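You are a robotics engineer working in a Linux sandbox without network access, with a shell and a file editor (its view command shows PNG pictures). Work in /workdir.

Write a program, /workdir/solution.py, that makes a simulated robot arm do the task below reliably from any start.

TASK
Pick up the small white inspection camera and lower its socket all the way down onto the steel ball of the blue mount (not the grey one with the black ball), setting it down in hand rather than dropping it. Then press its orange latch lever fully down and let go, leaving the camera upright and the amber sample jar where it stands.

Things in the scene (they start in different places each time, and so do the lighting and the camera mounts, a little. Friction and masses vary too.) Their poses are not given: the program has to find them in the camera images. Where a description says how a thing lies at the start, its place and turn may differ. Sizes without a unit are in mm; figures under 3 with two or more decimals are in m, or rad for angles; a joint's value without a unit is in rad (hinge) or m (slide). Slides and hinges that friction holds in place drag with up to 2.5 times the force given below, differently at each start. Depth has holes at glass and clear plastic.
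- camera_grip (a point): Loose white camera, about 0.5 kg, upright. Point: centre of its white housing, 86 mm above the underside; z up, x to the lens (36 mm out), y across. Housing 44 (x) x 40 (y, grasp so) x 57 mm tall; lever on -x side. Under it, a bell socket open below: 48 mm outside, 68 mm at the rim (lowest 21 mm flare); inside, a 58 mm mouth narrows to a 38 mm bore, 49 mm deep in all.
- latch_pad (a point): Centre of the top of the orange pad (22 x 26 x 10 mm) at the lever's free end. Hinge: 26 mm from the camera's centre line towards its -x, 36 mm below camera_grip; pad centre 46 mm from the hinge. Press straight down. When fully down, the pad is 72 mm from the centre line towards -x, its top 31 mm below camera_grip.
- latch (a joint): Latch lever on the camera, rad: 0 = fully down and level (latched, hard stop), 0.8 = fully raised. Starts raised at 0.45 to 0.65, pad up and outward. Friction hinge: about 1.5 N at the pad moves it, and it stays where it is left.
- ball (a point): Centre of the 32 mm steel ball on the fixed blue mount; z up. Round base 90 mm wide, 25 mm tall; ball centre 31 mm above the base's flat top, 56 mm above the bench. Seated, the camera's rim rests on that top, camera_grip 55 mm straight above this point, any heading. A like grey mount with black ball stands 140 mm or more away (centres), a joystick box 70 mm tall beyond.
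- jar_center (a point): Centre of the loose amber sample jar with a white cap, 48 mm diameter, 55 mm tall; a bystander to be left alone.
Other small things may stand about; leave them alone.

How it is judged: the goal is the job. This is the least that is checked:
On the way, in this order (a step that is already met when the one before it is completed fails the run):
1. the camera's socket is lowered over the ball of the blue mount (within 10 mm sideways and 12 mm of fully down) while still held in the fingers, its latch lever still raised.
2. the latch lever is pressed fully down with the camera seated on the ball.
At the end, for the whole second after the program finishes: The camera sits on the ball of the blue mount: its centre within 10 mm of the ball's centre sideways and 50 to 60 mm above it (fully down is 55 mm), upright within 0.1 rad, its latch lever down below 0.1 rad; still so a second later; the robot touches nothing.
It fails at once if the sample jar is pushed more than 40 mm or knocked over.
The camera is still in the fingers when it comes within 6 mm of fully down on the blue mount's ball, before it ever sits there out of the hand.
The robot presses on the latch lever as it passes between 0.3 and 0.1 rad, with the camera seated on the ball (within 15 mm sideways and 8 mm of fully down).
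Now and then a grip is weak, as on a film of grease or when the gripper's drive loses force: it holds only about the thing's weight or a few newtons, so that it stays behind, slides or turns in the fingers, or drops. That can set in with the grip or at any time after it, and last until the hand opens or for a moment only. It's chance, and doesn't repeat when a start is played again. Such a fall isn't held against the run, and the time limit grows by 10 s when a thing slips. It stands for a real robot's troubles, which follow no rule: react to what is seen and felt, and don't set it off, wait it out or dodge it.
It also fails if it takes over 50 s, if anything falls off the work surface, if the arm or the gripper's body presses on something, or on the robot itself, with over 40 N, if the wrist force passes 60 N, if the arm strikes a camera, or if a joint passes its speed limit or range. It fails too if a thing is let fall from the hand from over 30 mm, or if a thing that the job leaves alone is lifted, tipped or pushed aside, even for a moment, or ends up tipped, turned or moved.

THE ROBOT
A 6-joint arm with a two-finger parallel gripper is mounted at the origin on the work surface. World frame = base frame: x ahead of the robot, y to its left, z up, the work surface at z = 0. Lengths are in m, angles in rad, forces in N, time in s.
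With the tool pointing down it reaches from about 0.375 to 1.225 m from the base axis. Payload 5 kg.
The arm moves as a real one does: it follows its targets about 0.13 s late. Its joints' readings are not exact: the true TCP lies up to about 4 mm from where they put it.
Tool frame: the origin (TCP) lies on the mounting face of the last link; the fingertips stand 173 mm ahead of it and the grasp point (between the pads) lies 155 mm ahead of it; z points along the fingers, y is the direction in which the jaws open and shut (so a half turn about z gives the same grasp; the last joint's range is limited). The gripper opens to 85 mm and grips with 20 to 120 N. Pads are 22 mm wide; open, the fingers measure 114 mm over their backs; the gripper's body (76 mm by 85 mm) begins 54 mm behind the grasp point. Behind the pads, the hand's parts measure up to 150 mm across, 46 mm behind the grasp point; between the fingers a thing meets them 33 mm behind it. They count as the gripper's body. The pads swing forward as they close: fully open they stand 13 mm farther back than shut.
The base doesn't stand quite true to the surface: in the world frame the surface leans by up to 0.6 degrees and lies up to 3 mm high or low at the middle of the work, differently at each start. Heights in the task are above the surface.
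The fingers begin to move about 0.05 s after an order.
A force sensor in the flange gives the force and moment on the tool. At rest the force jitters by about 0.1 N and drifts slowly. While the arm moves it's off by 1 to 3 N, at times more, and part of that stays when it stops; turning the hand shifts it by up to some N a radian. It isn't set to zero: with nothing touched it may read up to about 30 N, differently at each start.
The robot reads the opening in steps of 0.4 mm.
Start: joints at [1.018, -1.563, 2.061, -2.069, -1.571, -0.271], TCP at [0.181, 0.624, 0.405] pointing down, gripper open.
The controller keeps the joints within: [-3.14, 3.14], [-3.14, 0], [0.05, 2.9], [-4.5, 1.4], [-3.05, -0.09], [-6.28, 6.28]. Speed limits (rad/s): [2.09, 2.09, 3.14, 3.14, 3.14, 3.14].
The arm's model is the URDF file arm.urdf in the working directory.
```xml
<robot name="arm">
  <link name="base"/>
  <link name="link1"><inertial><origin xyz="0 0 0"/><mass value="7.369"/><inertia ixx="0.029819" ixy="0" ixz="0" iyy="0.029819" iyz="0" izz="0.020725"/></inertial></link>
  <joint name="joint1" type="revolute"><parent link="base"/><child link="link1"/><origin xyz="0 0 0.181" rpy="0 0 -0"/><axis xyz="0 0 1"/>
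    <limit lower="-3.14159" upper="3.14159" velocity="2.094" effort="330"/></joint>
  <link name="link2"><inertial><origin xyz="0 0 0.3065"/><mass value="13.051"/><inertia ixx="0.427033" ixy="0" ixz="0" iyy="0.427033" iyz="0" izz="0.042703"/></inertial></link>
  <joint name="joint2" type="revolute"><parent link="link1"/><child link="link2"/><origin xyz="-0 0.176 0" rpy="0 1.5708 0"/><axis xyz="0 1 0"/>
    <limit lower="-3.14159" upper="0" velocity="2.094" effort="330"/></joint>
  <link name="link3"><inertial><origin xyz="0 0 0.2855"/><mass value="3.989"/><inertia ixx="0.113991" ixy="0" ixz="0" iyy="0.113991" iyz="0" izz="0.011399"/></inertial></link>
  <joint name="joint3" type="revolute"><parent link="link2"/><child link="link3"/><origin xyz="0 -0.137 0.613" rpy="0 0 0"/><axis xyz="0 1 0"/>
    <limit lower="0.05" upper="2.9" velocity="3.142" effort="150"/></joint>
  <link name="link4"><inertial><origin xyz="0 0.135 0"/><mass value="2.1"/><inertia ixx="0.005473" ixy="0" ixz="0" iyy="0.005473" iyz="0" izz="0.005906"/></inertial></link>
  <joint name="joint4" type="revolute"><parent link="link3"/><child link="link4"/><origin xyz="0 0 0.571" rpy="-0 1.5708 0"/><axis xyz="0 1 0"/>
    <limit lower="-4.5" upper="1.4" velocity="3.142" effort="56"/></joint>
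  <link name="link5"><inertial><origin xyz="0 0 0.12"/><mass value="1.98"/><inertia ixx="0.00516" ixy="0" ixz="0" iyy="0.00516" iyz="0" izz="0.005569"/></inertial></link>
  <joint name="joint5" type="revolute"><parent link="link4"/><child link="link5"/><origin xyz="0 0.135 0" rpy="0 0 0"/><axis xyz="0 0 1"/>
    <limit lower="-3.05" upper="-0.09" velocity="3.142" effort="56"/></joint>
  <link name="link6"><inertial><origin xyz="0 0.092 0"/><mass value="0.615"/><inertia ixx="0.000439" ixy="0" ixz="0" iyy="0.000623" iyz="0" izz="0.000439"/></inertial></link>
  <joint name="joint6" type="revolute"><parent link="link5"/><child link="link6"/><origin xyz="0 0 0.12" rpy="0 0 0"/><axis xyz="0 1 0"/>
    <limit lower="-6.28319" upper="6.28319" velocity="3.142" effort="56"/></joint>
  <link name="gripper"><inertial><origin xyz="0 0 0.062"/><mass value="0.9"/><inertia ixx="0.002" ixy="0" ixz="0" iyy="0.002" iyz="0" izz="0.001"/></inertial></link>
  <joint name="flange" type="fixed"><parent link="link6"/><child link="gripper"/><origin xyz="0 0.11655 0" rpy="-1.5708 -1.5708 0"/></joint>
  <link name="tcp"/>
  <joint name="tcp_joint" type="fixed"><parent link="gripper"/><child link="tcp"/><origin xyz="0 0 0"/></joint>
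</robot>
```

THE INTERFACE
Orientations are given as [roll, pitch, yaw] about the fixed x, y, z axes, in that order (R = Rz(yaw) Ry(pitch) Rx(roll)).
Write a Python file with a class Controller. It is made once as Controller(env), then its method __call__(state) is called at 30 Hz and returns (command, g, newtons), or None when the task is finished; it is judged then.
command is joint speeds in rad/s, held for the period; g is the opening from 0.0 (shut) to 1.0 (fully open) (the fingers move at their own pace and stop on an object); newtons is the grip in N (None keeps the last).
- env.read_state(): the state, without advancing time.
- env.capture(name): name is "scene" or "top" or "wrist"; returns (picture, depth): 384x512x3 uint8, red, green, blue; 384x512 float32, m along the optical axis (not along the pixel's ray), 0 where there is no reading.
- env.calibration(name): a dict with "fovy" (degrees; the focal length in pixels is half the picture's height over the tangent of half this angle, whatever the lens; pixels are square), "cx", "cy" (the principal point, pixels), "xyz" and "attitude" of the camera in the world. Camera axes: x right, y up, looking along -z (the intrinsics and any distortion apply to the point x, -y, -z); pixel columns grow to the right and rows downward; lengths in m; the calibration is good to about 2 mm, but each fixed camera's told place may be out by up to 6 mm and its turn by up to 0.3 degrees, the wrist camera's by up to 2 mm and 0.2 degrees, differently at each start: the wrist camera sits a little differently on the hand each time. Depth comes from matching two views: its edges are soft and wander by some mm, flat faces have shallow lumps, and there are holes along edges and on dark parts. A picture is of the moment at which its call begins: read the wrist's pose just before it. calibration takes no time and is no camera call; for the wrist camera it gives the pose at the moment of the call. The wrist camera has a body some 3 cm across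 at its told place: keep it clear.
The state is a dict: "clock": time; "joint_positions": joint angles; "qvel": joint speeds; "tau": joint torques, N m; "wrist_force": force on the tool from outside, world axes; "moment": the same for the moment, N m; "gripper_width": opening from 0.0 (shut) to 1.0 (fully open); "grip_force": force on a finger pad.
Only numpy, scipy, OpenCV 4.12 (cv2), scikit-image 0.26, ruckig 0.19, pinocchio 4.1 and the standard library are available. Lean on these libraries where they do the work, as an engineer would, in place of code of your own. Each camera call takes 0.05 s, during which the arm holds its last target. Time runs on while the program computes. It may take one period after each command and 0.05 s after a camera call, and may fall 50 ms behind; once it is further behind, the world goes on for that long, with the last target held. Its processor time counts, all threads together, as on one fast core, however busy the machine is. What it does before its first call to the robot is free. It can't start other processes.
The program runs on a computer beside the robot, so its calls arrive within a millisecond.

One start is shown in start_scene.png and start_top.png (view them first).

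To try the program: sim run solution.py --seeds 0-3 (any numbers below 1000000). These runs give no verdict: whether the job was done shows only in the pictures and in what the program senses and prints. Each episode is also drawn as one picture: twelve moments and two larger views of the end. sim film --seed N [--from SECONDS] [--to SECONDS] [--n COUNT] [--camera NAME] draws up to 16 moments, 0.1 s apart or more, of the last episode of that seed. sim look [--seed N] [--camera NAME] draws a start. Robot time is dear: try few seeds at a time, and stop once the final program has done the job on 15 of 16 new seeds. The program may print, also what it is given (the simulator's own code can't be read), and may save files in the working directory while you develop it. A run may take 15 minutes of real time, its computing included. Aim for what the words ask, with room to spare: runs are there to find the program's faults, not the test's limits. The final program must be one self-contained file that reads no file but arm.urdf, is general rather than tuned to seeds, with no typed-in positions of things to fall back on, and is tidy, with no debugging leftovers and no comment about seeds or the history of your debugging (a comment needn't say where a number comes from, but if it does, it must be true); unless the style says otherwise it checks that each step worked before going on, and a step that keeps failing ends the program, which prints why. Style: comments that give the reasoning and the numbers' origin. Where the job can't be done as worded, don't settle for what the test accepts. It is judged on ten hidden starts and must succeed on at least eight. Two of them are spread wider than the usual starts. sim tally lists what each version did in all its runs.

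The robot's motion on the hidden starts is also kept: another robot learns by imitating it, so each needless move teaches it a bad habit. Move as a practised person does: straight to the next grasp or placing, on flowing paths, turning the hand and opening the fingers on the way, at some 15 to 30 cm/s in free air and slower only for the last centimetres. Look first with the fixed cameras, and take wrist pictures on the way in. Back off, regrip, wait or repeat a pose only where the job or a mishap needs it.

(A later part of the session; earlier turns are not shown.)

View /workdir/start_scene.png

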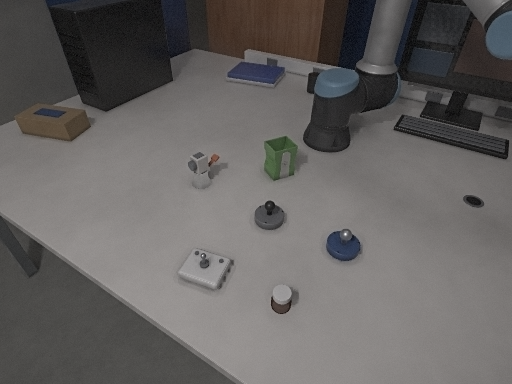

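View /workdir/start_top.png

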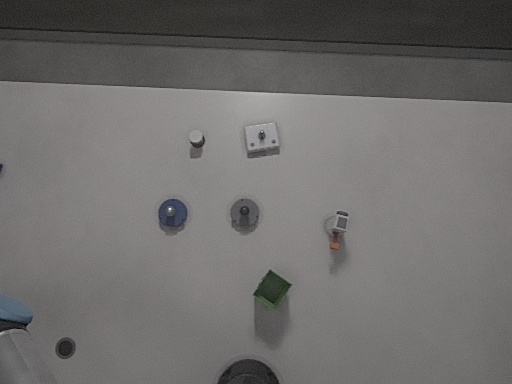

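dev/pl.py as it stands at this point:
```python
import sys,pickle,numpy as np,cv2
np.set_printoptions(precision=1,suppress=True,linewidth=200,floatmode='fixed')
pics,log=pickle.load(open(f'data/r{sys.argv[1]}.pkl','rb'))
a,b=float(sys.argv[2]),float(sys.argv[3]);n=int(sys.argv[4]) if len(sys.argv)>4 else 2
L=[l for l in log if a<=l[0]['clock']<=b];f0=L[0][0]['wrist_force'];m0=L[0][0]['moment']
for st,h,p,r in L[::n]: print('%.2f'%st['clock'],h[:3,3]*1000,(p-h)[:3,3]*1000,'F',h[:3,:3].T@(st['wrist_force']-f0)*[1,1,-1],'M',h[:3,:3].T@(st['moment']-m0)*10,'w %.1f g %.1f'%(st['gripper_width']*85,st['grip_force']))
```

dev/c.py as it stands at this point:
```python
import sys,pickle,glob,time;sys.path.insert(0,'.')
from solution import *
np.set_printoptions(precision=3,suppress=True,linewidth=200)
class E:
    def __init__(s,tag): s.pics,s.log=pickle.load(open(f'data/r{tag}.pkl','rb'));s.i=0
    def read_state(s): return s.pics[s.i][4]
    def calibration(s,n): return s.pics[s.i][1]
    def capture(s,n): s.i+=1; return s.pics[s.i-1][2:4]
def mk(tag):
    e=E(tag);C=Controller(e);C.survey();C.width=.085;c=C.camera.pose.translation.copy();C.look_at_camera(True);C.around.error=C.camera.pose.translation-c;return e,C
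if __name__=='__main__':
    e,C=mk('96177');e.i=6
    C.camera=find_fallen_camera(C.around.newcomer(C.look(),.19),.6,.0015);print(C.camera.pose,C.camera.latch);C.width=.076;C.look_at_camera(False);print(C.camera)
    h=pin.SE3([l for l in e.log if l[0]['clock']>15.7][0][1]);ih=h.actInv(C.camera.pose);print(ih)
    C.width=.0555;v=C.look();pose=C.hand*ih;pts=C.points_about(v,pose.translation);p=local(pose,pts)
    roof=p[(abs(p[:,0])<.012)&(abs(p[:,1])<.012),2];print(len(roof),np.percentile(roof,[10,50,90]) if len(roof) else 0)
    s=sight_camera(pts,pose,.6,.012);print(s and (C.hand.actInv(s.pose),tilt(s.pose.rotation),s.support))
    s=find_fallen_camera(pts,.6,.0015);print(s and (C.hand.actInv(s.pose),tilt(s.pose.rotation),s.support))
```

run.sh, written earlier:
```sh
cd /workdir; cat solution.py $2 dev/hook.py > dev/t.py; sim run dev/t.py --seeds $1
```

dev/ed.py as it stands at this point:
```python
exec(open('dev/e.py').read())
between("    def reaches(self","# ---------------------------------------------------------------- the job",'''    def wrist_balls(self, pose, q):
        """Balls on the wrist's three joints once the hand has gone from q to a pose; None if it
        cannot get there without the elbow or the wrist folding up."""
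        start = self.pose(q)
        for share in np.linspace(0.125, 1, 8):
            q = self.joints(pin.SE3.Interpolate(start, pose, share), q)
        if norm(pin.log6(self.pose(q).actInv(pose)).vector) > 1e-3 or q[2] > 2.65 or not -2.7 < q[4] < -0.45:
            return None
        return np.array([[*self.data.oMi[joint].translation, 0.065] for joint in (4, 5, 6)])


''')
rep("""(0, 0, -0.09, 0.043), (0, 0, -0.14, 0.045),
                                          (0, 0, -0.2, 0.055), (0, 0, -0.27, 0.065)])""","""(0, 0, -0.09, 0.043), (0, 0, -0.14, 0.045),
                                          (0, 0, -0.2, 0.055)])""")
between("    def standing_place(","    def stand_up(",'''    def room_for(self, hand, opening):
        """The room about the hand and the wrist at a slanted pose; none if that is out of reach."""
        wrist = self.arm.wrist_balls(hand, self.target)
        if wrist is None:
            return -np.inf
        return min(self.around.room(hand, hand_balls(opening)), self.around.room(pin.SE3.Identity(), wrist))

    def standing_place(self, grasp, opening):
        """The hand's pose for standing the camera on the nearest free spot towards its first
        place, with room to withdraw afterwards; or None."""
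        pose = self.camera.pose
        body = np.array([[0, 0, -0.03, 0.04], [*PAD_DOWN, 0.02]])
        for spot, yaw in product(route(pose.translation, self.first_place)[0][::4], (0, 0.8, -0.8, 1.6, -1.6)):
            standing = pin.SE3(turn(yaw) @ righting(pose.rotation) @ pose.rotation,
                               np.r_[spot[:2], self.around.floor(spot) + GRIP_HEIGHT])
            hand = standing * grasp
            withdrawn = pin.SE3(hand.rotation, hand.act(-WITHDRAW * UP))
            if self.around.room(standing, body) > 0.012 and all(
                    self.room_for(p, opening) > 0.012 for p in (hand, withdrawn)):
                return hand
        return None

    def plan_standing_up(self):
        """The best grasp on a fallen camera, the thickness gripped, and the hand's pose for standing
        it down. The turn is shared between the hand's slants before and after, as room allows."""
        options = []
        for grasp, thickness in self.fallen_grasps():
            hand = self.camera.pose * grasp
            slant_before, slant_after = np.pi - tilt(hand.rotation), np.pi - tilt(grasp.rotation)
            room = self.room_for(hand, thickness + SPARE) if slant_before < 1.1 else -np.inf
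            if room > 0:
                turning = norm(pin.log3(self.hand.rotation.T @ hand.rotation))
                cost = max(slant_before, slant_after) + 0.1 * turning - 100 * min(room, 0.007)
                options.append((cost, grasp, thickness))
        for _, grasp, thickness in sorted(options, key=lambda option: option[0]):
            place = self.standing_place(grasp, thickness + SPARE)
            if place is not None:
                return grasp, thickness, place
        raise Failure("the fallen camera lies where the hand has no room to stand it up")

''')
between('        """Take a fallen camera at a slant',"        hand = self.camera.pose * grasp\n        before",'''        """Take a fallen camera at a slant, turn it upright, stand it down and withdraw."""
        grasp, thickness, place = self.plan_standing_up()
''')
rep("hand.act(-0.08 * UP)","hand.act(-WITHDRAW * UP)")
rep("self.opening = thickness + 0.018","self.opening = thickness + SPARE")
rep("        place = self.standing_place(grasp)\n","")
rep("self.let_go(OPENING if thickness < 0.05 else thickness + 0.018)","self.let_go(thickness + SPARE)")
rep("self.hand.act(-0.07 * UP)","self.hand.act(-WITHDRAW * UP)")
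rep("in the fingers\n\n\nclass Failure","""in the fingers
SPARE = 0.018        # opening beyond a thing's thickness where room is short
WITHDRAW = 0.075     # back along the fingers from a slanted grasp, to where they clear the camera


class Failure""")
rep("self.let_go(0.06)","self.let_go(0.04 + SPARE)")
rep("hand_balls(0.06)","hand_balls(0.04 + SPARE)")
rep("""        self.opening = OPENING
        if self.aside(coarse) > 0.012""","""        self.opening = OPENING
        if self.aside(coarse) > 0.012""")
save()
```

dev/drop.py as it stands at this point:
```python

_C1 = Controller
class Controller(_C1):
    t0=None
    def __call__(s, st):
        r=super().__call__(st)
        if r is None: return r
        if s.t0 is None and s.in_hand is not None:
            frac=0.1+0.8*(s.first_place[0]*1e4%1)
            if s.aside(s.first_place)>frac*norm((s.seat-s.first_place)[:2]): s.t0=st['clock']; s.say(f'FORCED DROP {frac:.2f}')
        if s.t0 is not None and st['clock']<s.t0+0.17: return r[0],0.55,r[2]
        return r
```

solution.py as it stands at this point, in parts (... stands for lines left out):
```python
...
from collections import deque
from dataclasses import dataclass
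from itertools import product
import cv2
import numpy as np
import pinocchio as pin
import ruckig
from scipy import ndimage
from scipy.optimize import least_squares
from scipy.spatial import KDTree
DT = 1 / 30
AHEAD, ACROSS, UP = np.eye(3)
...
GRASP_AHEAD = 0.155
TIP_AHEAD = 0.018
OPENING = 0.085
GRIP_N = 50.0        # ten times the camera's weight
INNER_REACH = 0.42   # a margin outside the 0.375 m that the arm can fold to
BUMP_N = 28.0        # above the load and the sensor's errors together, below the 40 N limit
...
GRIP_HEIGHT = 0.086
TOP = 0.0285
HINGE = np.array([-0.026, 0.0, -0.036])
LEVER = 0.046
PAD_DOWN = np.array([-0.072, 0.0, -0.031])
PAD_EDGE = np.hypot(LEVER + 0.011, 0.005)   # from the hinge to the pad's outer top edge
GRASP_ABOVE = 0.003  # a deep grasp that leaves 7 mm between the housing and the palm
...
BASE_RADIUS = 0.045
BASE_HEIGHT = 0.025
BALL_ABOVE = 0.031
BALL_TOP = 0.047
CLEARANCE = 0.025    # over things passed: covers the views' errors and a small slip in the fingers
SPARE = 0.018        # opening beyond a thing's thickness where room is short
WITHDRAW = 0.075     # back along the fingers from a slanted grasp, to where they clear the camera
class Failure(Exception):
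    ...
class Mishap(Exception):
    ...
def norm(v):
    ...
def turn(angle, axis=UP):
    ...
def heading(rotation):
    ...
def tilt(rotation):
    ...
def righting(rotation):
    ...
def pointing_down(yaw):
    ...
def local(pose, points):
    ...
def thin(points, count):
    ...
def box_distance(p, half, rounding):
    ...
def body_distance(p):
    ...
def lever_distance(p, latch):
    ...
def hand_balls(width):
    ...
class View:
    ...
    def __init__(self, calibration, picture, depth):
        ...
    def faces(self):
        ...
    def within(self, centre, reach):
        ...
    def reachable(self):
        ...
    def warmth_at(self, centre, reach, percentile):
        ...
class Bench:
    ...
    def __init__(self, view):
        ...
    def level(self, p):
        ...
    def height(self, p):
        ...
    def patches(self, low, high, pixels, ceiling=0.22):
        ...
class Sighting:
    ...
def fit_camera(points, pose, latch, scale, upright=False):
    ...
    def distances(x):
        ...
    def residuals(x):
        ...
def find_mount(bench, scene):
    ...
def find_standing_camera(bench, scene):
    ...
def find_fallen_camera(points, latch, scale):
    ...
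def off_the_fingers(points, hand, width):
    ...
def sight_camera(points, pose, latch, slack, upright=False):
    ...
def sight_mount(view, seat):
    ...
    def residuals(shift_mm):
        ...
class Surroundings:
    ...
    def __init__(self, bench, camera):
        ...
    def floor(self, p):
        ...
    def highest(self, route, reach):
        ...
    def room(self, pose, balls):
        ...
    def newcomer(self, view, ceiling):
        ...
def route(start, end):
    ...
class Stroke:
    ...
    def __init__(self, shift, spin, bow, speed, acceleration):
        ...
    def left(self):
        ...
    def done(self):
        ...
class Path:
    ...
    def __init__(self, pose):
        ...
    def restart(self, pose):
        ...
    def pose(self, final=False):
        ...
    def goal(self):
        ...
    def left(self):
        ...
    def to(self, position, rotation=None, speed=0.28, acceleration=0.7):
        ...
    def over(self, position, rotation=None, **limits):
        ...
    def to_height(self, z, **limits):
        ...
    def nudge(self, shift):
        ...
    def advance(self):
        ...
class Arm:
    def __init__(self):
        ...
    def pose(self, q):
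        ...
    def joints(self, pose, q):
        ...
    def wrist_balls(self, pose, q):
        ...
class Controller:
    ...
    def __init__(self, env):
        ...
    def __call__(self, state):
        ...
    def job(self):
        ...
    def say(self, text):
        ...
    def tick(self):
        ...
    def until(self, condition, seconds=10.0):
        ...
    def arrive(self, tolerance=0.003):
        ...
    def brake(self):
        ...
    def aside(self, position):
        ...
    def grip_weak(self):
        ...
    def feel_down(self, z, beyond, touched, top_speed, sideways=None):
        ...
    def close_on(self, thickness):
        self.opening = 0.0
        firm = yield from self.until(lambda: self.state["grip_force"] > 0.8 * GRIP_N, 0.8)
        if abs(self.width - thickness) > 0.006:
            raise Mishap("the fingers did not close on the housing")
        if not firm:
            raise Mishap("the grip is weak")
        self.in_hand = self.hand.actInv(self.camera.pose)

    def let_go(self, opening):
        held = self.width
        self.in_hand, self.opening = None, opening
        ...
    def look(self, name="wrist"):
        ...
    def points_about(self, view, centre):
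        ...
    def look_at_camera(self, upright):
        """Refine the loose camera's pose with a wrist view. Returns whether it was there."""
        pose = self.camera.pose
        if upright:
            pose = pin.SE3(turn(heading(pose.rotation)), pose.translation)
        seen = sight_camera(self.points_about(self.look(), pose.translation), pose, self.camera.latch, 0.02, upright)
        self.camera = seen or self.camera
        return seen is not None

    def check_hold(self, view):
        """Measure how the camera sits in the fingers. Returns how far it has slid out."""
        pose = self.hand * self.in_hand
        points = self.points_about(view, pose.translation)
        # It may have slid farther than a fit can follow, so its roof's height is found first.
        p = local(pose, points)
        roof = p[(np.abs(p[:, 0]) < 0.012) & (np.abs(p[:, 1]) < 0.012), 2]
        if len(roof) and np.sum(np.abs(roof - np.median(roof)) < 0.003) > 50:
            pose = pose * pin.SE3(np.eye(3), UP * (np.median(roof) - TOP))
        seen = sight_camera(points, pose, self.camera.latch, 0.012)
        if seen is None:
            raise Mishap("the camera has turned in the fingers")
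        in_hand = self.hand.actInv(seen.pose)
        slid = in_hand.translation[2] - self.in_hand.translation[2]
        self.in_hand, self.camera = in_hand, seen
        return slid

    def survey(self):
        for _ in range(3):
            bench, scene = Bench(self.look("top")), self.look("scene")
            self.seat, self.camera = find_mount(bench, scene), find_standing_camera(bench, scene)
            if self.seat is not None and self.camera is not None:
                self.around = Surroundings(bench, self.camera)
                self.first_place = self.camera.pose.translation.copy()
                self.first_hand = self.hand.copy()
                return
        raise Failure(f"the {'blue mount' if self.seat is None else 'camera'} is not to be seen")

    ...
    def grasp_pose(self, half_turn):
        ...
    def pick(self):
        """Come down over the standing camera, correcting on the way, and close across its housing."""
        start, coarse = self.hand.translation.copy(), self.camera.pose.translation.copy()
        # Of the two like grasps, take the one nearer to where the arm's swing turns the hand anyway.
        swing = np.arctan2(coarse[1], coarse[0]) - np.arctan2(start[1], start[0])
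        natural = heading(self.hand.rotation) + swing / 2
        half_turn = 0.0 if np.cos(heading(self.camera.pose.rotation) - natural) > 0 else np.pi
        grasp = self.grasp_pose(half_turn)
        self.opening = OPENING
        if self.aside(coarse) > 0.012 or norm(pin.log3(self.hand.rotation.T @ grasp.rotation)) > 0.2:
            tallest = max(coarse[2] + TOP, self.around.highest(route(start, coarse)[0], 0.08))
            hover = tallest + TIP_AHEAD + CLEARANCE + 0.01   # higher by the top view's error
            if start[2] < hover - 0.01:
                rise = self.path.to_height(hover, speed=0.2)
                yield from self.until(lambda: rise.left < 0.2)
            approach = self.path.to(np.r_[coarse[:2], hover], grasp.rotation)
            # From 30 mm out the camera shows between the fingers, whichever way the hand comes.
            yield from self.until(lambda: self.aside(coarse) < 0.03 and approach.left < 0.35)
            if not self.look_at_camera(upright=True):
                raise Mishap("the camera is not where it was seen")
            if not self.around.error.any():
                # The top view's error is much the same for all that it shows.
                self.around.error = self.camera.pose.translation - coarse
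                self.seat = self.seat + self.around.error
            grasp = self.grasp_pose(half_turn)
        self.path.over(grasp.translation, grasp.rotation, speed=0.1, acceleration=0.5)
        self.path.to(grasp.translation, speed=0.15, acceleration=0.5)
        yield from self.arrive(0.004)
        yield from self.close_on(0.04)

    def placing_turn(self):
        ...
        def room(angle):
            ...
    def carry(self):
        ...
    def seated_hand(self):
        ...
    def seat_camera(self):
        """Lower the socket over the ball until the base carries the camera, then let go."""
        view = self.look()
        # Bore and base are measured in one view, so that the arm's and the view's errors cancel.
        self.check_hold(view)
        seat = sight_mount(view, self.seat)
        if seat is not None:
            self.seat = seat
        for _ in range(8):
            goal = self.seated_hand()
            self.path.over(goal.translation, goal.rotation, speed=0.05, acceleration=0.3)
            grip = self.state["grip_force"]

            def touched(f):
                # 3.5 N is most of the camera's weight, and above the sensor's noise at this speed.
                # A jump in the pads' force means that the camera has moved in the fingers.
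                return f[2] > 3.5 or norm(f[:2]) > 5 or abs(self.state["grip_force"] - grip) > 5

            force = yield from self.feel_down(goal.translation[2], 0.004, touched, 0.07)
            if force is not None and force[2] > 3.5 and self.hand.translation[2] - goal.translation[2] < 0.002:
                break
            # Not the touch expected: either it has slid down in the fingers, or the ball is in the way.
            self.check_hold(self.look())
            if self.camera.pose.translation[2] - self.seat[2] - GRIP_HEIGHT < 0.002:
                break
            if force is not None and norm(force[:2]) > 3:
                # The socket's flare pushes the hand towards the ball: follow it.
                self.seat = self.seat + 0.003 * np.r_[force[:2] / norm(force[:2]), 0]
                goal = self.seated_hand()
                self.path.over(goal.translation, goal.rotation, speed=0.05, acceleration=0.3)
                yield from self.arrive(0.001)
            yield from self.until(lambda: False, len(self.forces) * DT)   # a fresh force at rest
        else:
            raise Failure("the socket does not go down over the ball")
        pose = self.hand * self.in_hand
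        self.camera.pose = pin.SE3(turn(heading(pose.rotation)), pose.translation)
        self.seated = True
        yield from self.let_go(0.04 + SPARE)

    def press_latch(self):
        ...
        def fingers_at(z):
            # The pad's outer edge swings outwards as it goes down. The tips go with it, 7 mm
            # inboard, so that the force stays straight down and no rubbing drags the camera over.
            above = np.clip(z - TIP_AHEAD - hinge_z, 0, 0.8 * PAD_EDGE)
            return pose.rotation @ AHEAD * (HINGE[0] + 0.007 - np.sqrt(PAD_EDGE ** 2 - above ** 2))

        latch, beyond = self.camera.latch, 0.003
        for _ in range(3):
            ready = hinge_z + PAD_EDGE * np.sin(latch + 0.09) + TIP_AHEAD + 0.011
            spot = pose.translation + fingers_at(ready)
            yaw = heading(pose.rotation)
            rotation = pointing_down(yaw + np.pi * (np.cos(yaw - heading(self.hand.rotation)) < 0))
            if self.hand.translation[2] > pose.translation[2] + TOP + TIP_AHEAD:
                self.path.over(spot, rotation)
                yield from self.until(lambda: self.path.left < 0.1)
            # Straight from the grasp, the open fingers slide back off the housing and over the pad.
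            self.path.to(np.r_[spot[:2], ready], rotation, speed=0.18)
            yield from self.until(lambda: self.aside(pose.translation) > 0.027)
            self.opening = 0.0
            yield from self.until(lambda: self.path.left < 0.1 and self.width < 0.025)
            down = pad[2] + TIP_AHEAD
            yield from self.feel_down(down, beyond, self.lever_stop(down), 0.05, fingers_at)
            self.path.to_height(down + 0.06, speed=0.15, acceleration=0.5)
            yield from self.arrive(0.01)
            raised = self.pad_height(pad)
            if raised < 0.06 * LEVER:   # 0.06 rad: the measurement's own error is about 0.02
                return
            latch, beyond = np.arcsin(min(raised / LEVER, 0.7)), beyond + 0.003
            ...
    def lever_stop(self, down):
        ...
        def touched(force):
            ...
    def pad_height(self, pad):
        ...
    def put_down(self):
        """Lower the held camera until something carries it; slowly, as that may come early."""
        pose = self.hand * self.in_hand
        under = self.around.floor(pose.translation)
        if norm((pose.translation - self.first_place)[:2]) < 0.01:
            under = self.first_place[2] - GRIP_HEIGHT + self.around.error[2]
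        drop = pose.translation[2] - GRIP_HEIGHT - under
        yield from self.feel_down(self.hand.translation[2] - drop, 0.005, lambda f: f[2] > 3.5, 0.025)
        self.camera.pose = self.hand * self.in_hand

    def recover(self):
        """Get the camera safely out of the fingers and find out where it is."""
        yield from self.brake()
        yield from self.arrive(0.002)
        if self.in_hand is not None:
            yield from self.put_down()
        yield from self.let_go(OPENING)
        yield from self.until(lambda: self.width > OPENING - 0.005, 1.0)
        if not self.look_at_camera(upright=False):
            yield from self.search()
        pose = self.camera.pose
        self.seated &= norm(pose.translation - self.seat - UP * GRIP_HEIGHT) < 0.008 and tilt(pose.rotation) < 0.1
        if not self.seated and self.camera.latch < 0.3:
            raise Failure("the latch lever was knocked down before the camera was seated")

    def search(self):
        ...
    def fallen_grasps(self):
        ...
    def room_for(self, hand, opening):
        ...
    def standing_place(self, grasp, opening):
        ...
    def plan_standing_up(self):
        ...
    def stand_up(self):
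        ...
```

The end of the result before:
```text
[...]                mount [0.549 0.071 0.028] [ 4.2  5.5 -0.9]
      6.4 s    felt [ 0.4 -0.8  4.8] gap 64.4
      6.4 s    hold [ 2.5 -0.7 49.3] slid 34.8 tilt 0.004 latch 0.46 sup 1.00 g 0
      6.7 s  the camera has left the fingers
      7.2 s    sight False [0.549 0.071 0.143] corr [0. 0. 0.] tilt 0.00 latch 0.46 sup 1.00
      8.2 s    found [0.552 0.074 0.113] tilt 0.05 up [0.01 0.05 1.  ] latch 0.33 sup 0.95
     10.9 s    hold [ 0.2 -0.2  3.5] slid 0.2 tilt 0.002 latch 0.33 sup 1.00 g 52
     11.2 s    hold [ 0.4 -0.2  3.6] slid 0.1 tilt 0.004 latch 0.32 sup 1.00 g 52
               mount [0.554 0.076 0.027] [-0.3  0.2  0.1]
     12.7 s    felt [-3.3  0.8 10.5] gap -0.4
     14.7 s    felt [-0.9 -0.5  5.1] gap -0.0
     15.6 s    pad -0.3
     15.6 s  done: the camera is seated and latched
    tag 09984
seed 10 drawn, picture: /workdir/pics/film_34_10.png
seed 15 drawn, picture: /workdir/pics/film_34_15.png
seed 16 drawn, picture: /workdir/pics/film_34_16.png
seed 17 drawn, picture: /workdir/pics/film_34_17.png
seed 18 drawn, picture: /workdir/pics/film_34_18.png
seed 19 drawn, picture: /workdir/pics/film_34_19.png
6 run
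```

```bash
cd /workdir; python dev/pl.py 72116 12.1 13.1 1; python dev/pl.py 72116 15.8 16.6 1 | tail -14; sim film --seed 16 --from 10 --to 26 --n 16 --camera scene
```

View /workdir/pics/film_34_16.png

```text
12.12 [466.3 246.4  47.2] [-2.3 -5.5 -8.9] F [ 0.0  0.0 -0.0] M [0.0 0.0 0.0] w 76.0 g 0.0
12.15 [465.7 245.1  45.1] [-2.1 -4.9 -8.0] F [ 0.0 -0.3 -0.9] M [0.1 0.0 0.0] w 76.0 g 0.0
12.18 [465.2 243.9  43.1] [-1.8 -4.2 -6.9] F [-0.2 -0.3 -0.2] M [-0.1  0.1 -0.1] w 76.0 g 0.0
12.22 [464.7 242.8  41.3] [-1.5 -3.4 -5.6] F [-0.3 -0.0 -0.3] M [ 0.1 -0.1  0.1] w 76.0 g 0.0
12.25 [464.4 241.9  39.8] [-1.1 -2.7 -4.3] F [-0.1 -0.1  0.4] M [-0.1 -0.1  0.1] w 76.0 g 0.0
12.28 [464.0 241.0  38.5] [-0.8 -1.9 -3.1] F [-0.1  0.1 -0.1] M [ 0.1 -0.1  0.0] w 76.0 g 0.0
12.32 [463.7 240.4  37.5] [-0.5 -1.3 -2.1] F [-0.1 -0.3 -0.3] M [0.1 0.1 0.1] w 76.0 g 0.0
12.35 [463.4 239.9  36.7] [-0.3 -0.8 -1.4] F [-0.3 -0.5 -0.3] M [0.2 0.0 0.1] w 76.0 g 0.0
12.38 [463.3 239.6  36.2] [-0.1 -0.5 -0.9] F [-0.2  0.0 -0.3] M [ 0.0 -0.1  0.0] w 76.0 g 0.0
12.42 [463.2 239.4  35.8] [-0.1 -0.3 -0.5] F [-0.1  0.1 -0.3] M [ 0.0 -0.0  0.1] w 76.0 g 0.0
12.45 [463.2 239.3  35.6] [-0.0 -0.2 -0.3] F [-0.3 -0.1 -0.1] M [-0.0 -0.1  0.1] w 74.6 g 0.0
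12.48 [463.2 239.2  35.5] [-0.0 -0.1 -0.2] F [-0.4  0.0  0.1] M [-0.1  0.0  0.0] w 70.3 g 0.0
12.52 [463.2 239.2  35.4] [ 0.0 -0.1 -0.1] F [-0.4  0.5  0.2] M [-0.0 -0.0  0.1] w 65.7 g 0.0
12.55 [463.2 239.1  35.4] [ 0.0 -0.0 -0.1] F [-0.0  0.3  0.0] M [-0.1  0.0 -0.0] w 60.8 g 0.0
12.58 [463.2 239.1  35.4] [ 0.6 -0.1  1.9] F [-12.3   9.5  23.9] M [-19.1 -32.4  -2.0] w 56.2 g 30.2
12.62 [463.4 239.1  35.6] [ 0.3 -0.1  1.7] F [-2.5 -0.7  3.6] M [ 2.0 -5.9 -0.4] w 55.8 g 52.2
12.65 [463.4 239.1  35.8] [ 0.4 -0.1  1.5] F [ 2.0  0.1 -3.4] M [-1.0  6.2  0.1] w 55.8 g 53.4
12.68 [463.4 239.1  36.0] [ 0.4 -0.1  1.2] F [ 2.4  0.3 -4.2] M [-0.4  7.5  0.2] w 55.8 g 53.6
12.72 [463.4 239.1  36.3] [ 0.4 -0.0  0.9] F [ 2.6  0.1 -4.5] M [-0.3  8.3  0.2] w 55.8 g 53.7
12.75 [463.4 239.0  36.6] [ 0.3 -0.0  0.7] F [ 2.5  0.4 -4.5] M [-0.4  8.3  0.3] w 55.8 g 53.7
12.78 [463.5 239.0  36.8] [0.3 0.0 0.5] F [ 1.9 -0.1 -4.2] M [ 0.1  6.2 -0.2] w 55.8 g 53.7
12.82 [463.5 239.0  36.9] [0.2 0.0 0.4] F [ 2.2  0.3 -4.2] M [-0.3  7.0  0.2] w 55.8 g 54.0
12.85 [463.5 239.0  37.0] [0.2 0.0 0.3] F [ 2.3  0.3 -4.1] M [-0.2  7.0  0.3] w 55.8 g 53.9
12.88 [463.5 239.0  37.0] [0.2 0.0 0.2] F [ 2.2  0.1 -4.2] M [-0.2  6.9  0.2] w 55.8 g 53.9
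12.92 [463.5 239.0  37.0] [0.2 0.0 0.2] F [-0.3 -0.1 -1.2] M [ 0.3 -0.7 -0.0] w 57.2 g 0.0
12.95 [463.6 239.0  37.1] [0.1 0.0 0.1] F [ 0.1  0.0 -0.5] M [-0.0  0.0 -0.0] w 61.5 g 0.0
12.98 [463.7 239.0  37.2] [0.1 0.0 0.1] F [-0.3  0.6 -0.1] M [-0.0  0.0  0.0] w 66.4 g 0.0
13.02 [463.7 239.0  37.2] [0.0 0.0 0.0] F [-0.4  0.1 -0.4] M [-0.1  0.2  0.1] w 71.0 g 0.0
13.05 [463.7 239.0  37.2] [0.0 0.0 0.0] F [-0.0  0.4 -0.4] M [-0.0  0.1  0.0] w 75.6 g 0.0
13.08 [463.8 239.0  37.3] [0.0 0.0 0.0] F [-0.1  0.3 -0.2] M [ 0.0  0.2 -0.0] w 79.9 g 0.0
16.15 [464.5 239.0  35.4] [ 0.0 -0.1 -0.1] F [-0.1  0.2  0.2] M [ 0.0 -0.0 -0.0] w 65.7 g 0.0
16.18 [464.5 239.0  35.3] [ 0.0 -0.0 -0.1] F [-0.1  0.4  0.2] M [-0.0  0.1 -0.1] w 60.8 g 0.0
16.22 [464.5 239.0  35.3] [ 0.0 -0.0 -0.1] F [-13.0   7.0  23.7] M [ -8.8 -33.0  -2.4] w 56.2 g 29.4
16.25 [464.7 239.0  35.5] [-0.3 -0.0 -0.2] F [-3.2 -0.6  5.2] M [ 3.3 -8.2 -1.0] w 55.8 g 52.3
16.28 [464.7 239.0  35.5] [-0.3 -0.1 -0.1] F [-3.5 -0.3  5.3] M [ 1.9 -8.8 -1.0] w 55.8 g 52.2
16.32 [464.7 239.0  35.5] [-0.3 -0.1  0.4] F [-2.9 -0.1  4.9] M [ 1.7 -8.0 -1.0] w 55.8 g 52.2
16.35 [464.7 239.0  35.5] [-0.2 -0.1  1.1] F [-2.1  0.2  3.6] M [ 0.1 -5.1 -0.7] w 55.8 g 52.2
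16.38 [464.7 239.0  35.6] [-0.2 -0.1  2.4] F [0.7 1.4 0.4] M [-2.6  1.8 -0.1] w 55.8 g 52.7
16.42 [464.6 239.0  35.8] [-0.1 -0.0  4.3] F [ 2.5  0.5 -3.9] M [-1.0  6.4  0.1] w 55.8 g 53.5
16.45 [464.4 238.9  36.1] [0.1 0.0 6.6] F [ 3.2  0.1 -4.5] M [-0.2  9.2  0.1] w 55.8 g 53.7
16.48 [464.2 238.9  36.9] [0.3 0.0 9.2] F [ 3.4  0.4 -5.0] M [-0.1  9.5  0.2] w 55.8 g 53.7
16.52 [464.1 238.9  38.1] [ 0.3  0.1 11.9] F [ 3.1  0.2 -5.4] M [-0.1  9.5  0.3] w 55.8 g 53.7
16.55 [464.1 238.9  39.9] [ 0.4  0.1 14.8] F [ 3.1  0.4 -5.2] M [-0.3  9.6  0.1] w 55.8 g 53.7
16.58 [464.1 238.9  42.3] [ 0.4  0.1 17.7] F [ 2.7  0.7 -5.6] M [-0.2  9.6  0.2] w 55.8 g 53.7
picture: /workdir/pics/part_1_16.png
```

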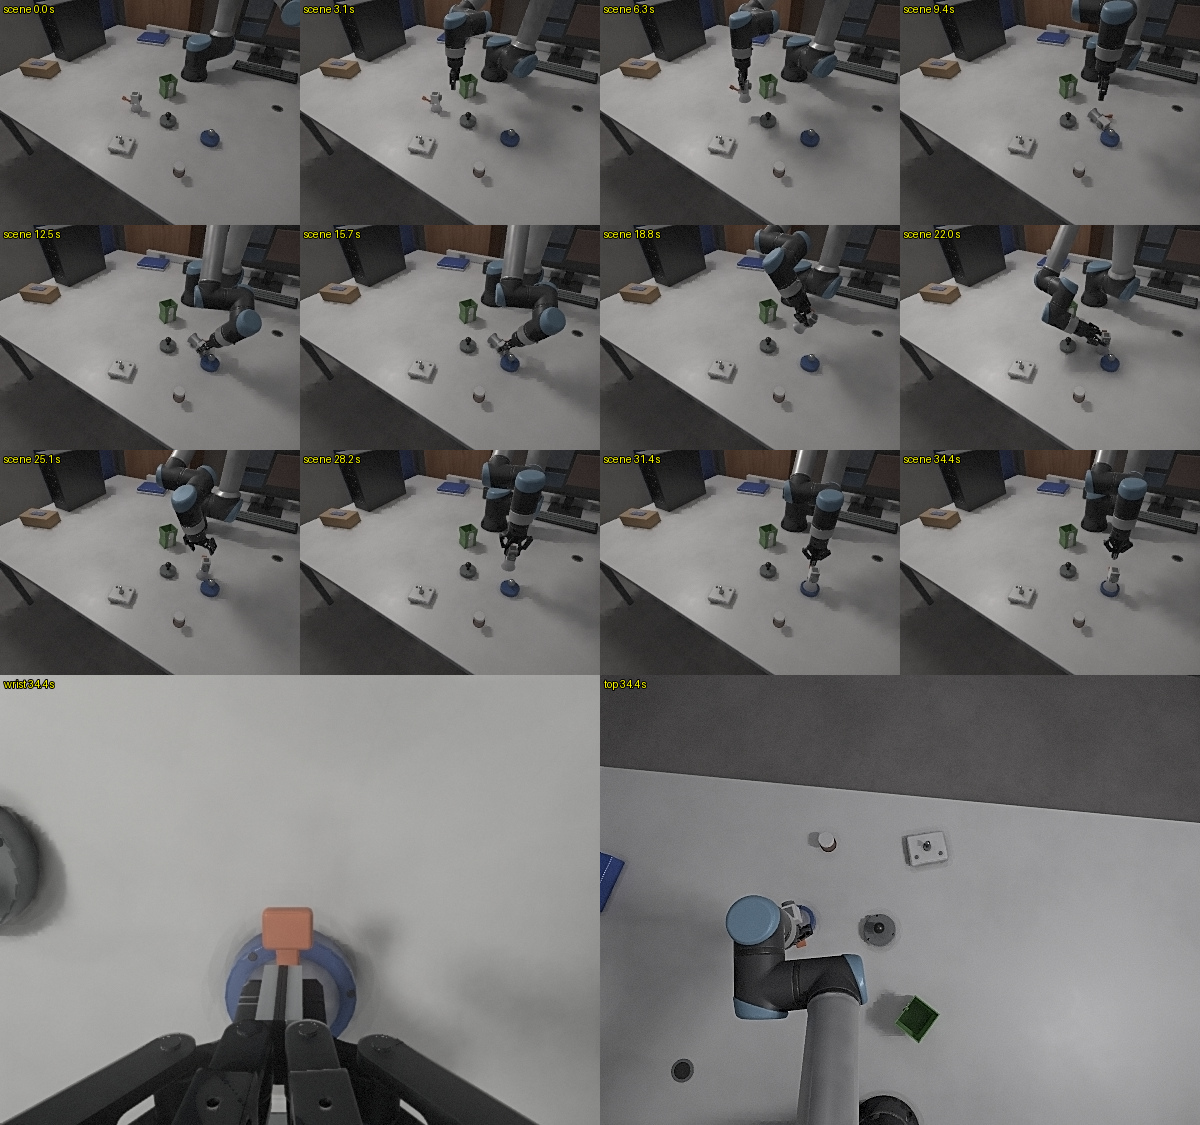

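```bash
cd /workdir; cat > dev/ed.py <<'E'
exec(open('dev/e.py').read())
between("        self.opening = 0.0\n        firm","        self.in_hand = self.hand.actInv(self.camera.pose)",'''        self.opening = 0.0
        # No watch for bumps here: the arm is still, and the pads land with a jolt.
        for _ in range(round(0.8 / DT)):
            yield
            if self.state["grip_force"] > 0.8 * GRIP_N:
                break
        if abs(self.width - thickness) > 0.006:
            raise Mishap("the fingers did not close on the housing")
        if self.grip_weak():
            raise Mishap("the grip is weak")
''')
between("            if not self.around.error.any():","            grasp = self.grasp_pose(half_turn)\n        self.path.over","")
rep("""        self.camera = seen or self.camera
        return seen is not None
""","""        if seen is None:
            return False
        if self.camera is self.first_sighting:
            # The top view's error is much the same for all that it shows.
            self.around.error = seen.pose.translation - pose.translation
            self.seat = self.seat + self.around.error
        self.camera = seen
        return True
""")
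rep("self.first_place = self.camera.pose.translation.copy()\n                self.first_hand = self.hand.copy()","self.first_sighting, self.first_hand = self.camera, self.hand.copy()")
rep("""        for spot, yaw in product(route(pose.translation, self.first_place)[0][::4], (0, 0.8, -0.8, 1.6, -1.6)):
""","""        spots = route(pose.translation, self.first_sighting.pose.translation)[0][::4]
        for spot, yaw in product(spots, (0, 0.8, -0.8, 1.6, -1.6)):
""")
between("        under = self.around.floor(pose.translation)","        self.camera.pose = self.hand * self.in_hand\n\n    def recover","""        drop = pose.translation[2] - GRIP_HEIGHT - self.around.floor(pose.translation)
        yield from self.feel_down(self.hand.translation[2] - drop, 0.007, lambda f: f[2] > 3.5, 0.025)
""")
rep("""        seat = sight_mount(view, self.seat)
        if seat is not None:
            self.seat = seat
""","""        speed = 0.015   # unseen, the ball might meet the rim
        for _ in range(2):   # the second fit chooses its edge pixels about the first one's circle
            seat = sight_mount(view, self.seat)
            if seat is not None:
                self.seat, speed = seat, 0.07
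""")
rep("0.004, touched, 0.07)","0.004, touched, speed)")
rep("""                self.path.over(goal.translation, goal.rotation, speed=0.05, acceleration=0.3)
                yield from self.arrive(0.001)
""","""                self.path.over(goal.translation, goal.rotation, speed=0.05, acceleration=0.3)
                yield from self.arrive(0.001)
                speed = min(speed, 0.03)
""")
rep("self.camera.latch < 0.3:","self.camera.latch < 0.15:")
save()
E
python dev/ed.py; sed -i 's/s.first_place/s.first_sighting.pose.translation/g' dev/drop.py
cat > dev/jam.py <<'E'

_sm2=sight_mount; _n=[0]
def sight_mount(v,seat):
    r=_sm2(v,seat); _n[0]+=1
    if _n[0]==2:
        a=r[0]*1e4; e=0.008*np.array([np.cos(a),np.sin(a),0]); print('INJECT',(e*1000).round(1)); r=r+e
    return r
E
sh dev/run.sh 20-23 dev/jam.py
cat > dev/c3.py <<'E'
import sys;sys.path.insert(0,'dev')
from c import *
for f in sorted(glob.glob('data/r*.pkl')):
    pics,log=pickle.load(open(f,'rb'));top,sc=View(*pics[0][1:4]),View(*pics[1][1:4]);b=Bench(top);m=find_mount(b,sc);c=find_standing_camera(b,sc)
    pad=c.pose.act(np.array([-.063,0,-.01]))
    print(f,m,[-v.warmth_at(m,.033,30) for v in(top,sc)],round(c.support,2),[v.warmth_at(pad,.02,80) for v in(top,sc)],norm((m-c.pose.translation)[:2]).round(3))
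E
python dev/c3.py | sed 's/np.float64//g'
```

```text
seed 20: ran (15.0 s)
  peaks (forces smoothed over 0.04 s; joint_speed as a share of its limit): {'wrist_N': 10.31, 'joint_speed': 0.33}
  printed:
      3.7 s    sight True [ 0.555 -0.205  0.091] corr [ 4.1  0.7 -1.3] tilt 0.00 latch 0.59 sup 0.99
      5.6 s    hold [0.4 0.8 3.5] slid 0.2 tilt 0.013 latch 0.58 sup 1.00 g 51
      7.0 s    hold [0.5 0.8 3.5] slid 0.0 tilt 0.011 latch 0.58 sup 1.00 g 51
               mount [ 0.63  -0.069  0.03 ] [ 1.5  2.4 -0.4]
               mount [ 0.631 -0.067  0.03 ] [ 0.  0. -0.]
    INJECT [ 3.6 -7.2  0. ]
      7.7 s    felt [-3.5  5.8  5.2] gap 24.4
      7.7 s    hold [0.6 0.6 3.5] slid 0.0 tilt 0.005 latch 0.58 sup 1.00 g 52
      8.8 s    felt [-3.5  5.9  3.3] gap 15.2
      8.8 s    hold [0.8 0.9 3.5] slid -0.1 tilt 0.015 latch 0.58 sup 1.00 g 52
     10.3 s    felt [0.5 5.  3.8] gap 0.3
     12.8 s    felt [-0.7 -1.3  5.3] gap -1.3
     13.7 s    pad -0.4
     13.7 s  done: the camera is seated and latched
    tag 94274
seed 21: ran (16.75 s)
  peaks (forces smoothed over 0.04 s; joint_speed as a share of its limit): {'wrist_N': 15.68, 'joint_speed': 0.31}
  printed:
      3.5 s    sight True [ 0.557 -0.143  0.09 ] corr [ -1.7 -10.2  -1.9] tilt 0.00 latch 0.57 sup 0.98
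      5.2 s  the camera slips in the fingers
      5.6 s    felt [0.2 0.6 3.5] gap 20.0
      6.0 s    sight True [ 0.556 -0.143  0.09 ] corr [ -0.5  -0.5 -20.9] tilt 0.01 latch 0.58 sup 0.99
      7.5 s    hold [-0.1  1.2  3.1] slid -0.1 tilt 0.011 latch 0.58 sup 0.98 g 51
      8.9 s    hold [-0.   1.2  3.1] slid -0.0 tilt 0.008 latch 0.58 sup 0.99 g 51
               mount [0.543 0.002 0.03 ] [-2.5  2.9 -1.7]
               mount [0.54  0.005 0.028] [-0.  0.  0.]
    INJECT [ 4.9 -6.3  0. ]
      9.6 s    felt [-5.   6.6  8.7] gap 23.3
      9.6 s    hold [-0.2  1.   3.2] slid 0.0 tilt 0.020 latch 0.58 sup 1.00 g 52
     10.6 s    felt [-2.3  4.6  3.1] gap 17.1
     10.6 s    hold [-0.3  0.6  3.1] slid -0.0 tilt 0.027 latch 0.58 sup 0.98 g 52
     12.1 s    felt [-3.7  2.8  9.5] gap 1.0
     14.5 s    felt [0.  0.1 3.8] gap -0.5
     15.4 s    pad -1.3
     15.4 s  done: the camera is seated and latched
    tag 71474
seed 22: ran (16.77 s)
  peaks (forces smoothed over 0.04 s; joint_speed as a share of its limit): {'wrist_N': 26.16, 'joint_speed': 0.33}
  printed:
      3.5 s    sight True [ 0.497 -0.154  0.086] corr [ 1.8  1.5 -2.9] tilt 0.00 latch 0.48 sup 0.99
      5.4 s    hold [0.4 1.1 3.3] slid 0.0 tilt 0.006 latch 0.48 sup 0.99 g 51
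      7.3 s    hold [0.5 1.2 3.3] slid 0.0 tilt 0.006 latch 0.49 sup 0.98 g 51
               mount [0.604 0.093 0.025] [ 1.1  2.  -0.7]
               mount [0.606 0.095 0.024] [ 0.  0. -0.]
    INJECT [ 0.1 -8.   0. ]
      8.0 s    felt [2.6 9.3 8.2] gap 24.6
      8.0 s    hold [0.4 1.  3.3] slid 0.0 tilt 0.004 latch 0.49 sup 0.98 g 52
      8.3 s  the hand bumped into something
      8.6 s    felt [-1.3  2.5  3.7] gap 42.1
      9.0 s    sight True [0.606 0.098 0.11 ] corr [  0.1   7.3 -17.9] tilt 0.00 latch 0.48 sup 0.99
     10.4 s    hold [0.1 1.2 3.2] slid -0.1 tilt 0.007 latch 0.48 sup 0.98 g 51
     10.9 s    hold [0.1 1.5 3.2] slid 0.0 tilt 0.004 latch 0.48 sup 0.99 g 51
               mount [0.606 0.09  0.024] [-0.8  5.3  0.1]
               mount [0.606 0.095 0.024] [-0.  0. -0.]
     12.3 s    felt [-1.7  0.5 10. ] gap -0.2
     14.5 s    felt [0.5 0.1 5.1] gap 0.7
     15.4 s    pad -0.2
     15.4 s  done: the camera is seated and latched
    tag 38130
seed 23: ran (16.3 s)
  peaks (forces smoothed over 0.04 s; joint_speed as a share of its limit): {'wrist_N': 15.53, 'joint_speed': 0.29}
  printed:
      3.7 s    sight True [ 0.639 -0.143  0.093] corr [-0.2  4.4  0.9] tilt 0.00 latch 0.56 sup 0.98
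      5.5 s    hold [0.4 0.7 3.1] slid -0.1 tilt 0.010 latch 0.57 sup 0.99 g 52
      8.3 s    hold [0.4 0.4 3.1] slid -0.0 tilt 0.014 latch 0.57 sup 0.99 g 52
               mount [0.597 0.342 0.028] [3.4 3.  1.5]
               mount [0.6   0.345 0.029] [ 0.  -0.   0.1]
    INJECT [-7.5  2.8  0. ]
      9.0 s    felt [ 7.1 -1.9  5.8] gap 22.4
      9.0 s    hold [0.3 0.4 3.2] slid 0.1 tilt 0.015 latch 0.58 sup 0.99 g 52
     10.1 s    felt [ 4.8 -1.8  2.7] gap 15.5
     10.1 s    hold [0.4 1.4 3.2] slid 0.0 tilt 0.016 latch 0.58 sup 0.99 g 53
     11.6 s    felt [-2.2 -1.  10.7] gap 0.2
     14.1 s    felt [-1.4  0.6  2.8] gap -0.9
     14.9 s    pad -0.6
     14.9 s  done: the camera is seated and latched
    tag 27861
seed 20 drawn, picture: /workdir/pics/film_38_20.png
seed 21 drawn, picture: /workdir/pics/film_38_21.png
seed 22 drawn, picture: /workdir/pics/film_38_22.png
seed 23 drawn, picture: /workdir/pics/film_38_23.png
4 run
data/r02803.pkl [0.51  0.046 0.029] [(22.0), (15.0)] 0.99 [(55.400000000000006), (37.0)] 0.395
data/r09984.pkl [0.554 0.083 0.025] [(28.0), (34.0)] 0.99 [(50.400000000000006), (49.800000000000004)] 0.13
data/r21256.pkl [0.594 0.321 0.032] [(44.0), (32.20000000000002)] 1.0 [(56.0), (38.0)] 0.469
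data/r27422.pkl [0.544 0.197 0.023] [(39.0), (10.0)] 1.0 [(65.4), (34.2)] 0.438
data/r27861.pkl [0.597 0.338 0.027] [(35.0), (36.0)] 0.99 [(63.0), (50.400000000000006)] 0.487
data/r36632.pkl [0.613 0.313 0.025] [(25.0), (35.0)] 1.0 [(47.6), (38.8)] 0.561
data/r38130.pkl [0.603 0.092 0.028] [(31.0), (27.0)] 0.99 [(56.0), (35.0)] 0.27
data/r45894.pkl [ 0.442 -0.032  0.026] [(39.0), (38.0)] 0.99 [(31.0), (50.2)] 0.138
data/r46251.pkl [0.459 0.351 0.024] [(36.0), (21.0)] 1.0 [(62.0), (45.0)] 0.495
data/r47869.pkl [0.62  0.073 0.026] [(25.0), (13.0)] 1.0 [(64.0), (44.4)] 0.342
data/r55078.pkl [0.575 0.255 0.029] [(35.0), (34.0)] 0.99 [(54.400000000000006), (44.400000000000006)] 0.346
data/r59028.pkl [0.605 0.186 0.031] [(26.0), (39.0)] 1.0 [(49.0), (50.8)] 0.309
data/r59460.pkl [0.52  0.353 0.023] [(28.0), (27.0)] 1.0 [(50.80000000000001), (28.0)] 0.42
data/r65508.pkl [0.389 0.17  0.021] [(42.0), (23.0)] 1.0 [(71.2), (31.0)] 0.339
data/r66002.pkl [0.616 0.202 0.026] [(32.0), (38.0)] 1.0 [(57.400000000000006), (53.0)] 0.385
data/r71474.pkl [0.544 0.012 0.032] [(29.0), (40.0)] 1.0 [(46.0), (45.2)] 0.145
data/r72116.pkl [0.523 0.291 0.029] [(41.0), (34.0)] 1.0 [(54.0), (46.0)] 0.435
data/r94274.pkl [ 0.626 -0.07   0.031] [(35.0), (13.0)] 1.0 [(37.0), (40.0)] 0.155
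data/r96177.pkl [0.487 0.112 0.024] [(22.0), (32.0)] 1.0 [(39.800000000000004), (44.0)] 0.346
data/r96757.pkl [0.492 0.327 0.034] [(23.0), (22.0)] 1.0 [(55.0), (32.800000000000004)] 0.618
data/r97147.pkl [0.614 0.072 0.025] [(27.0), (29.400000000000006)] 0.98 [(48.0), (49.0)] 0.215
data/r98920.pkl [ 0.472 -0.05   0.021] [(32.80000000000001), (23.0)] 1.0 [(55.0), (34.4)] 0.264
```

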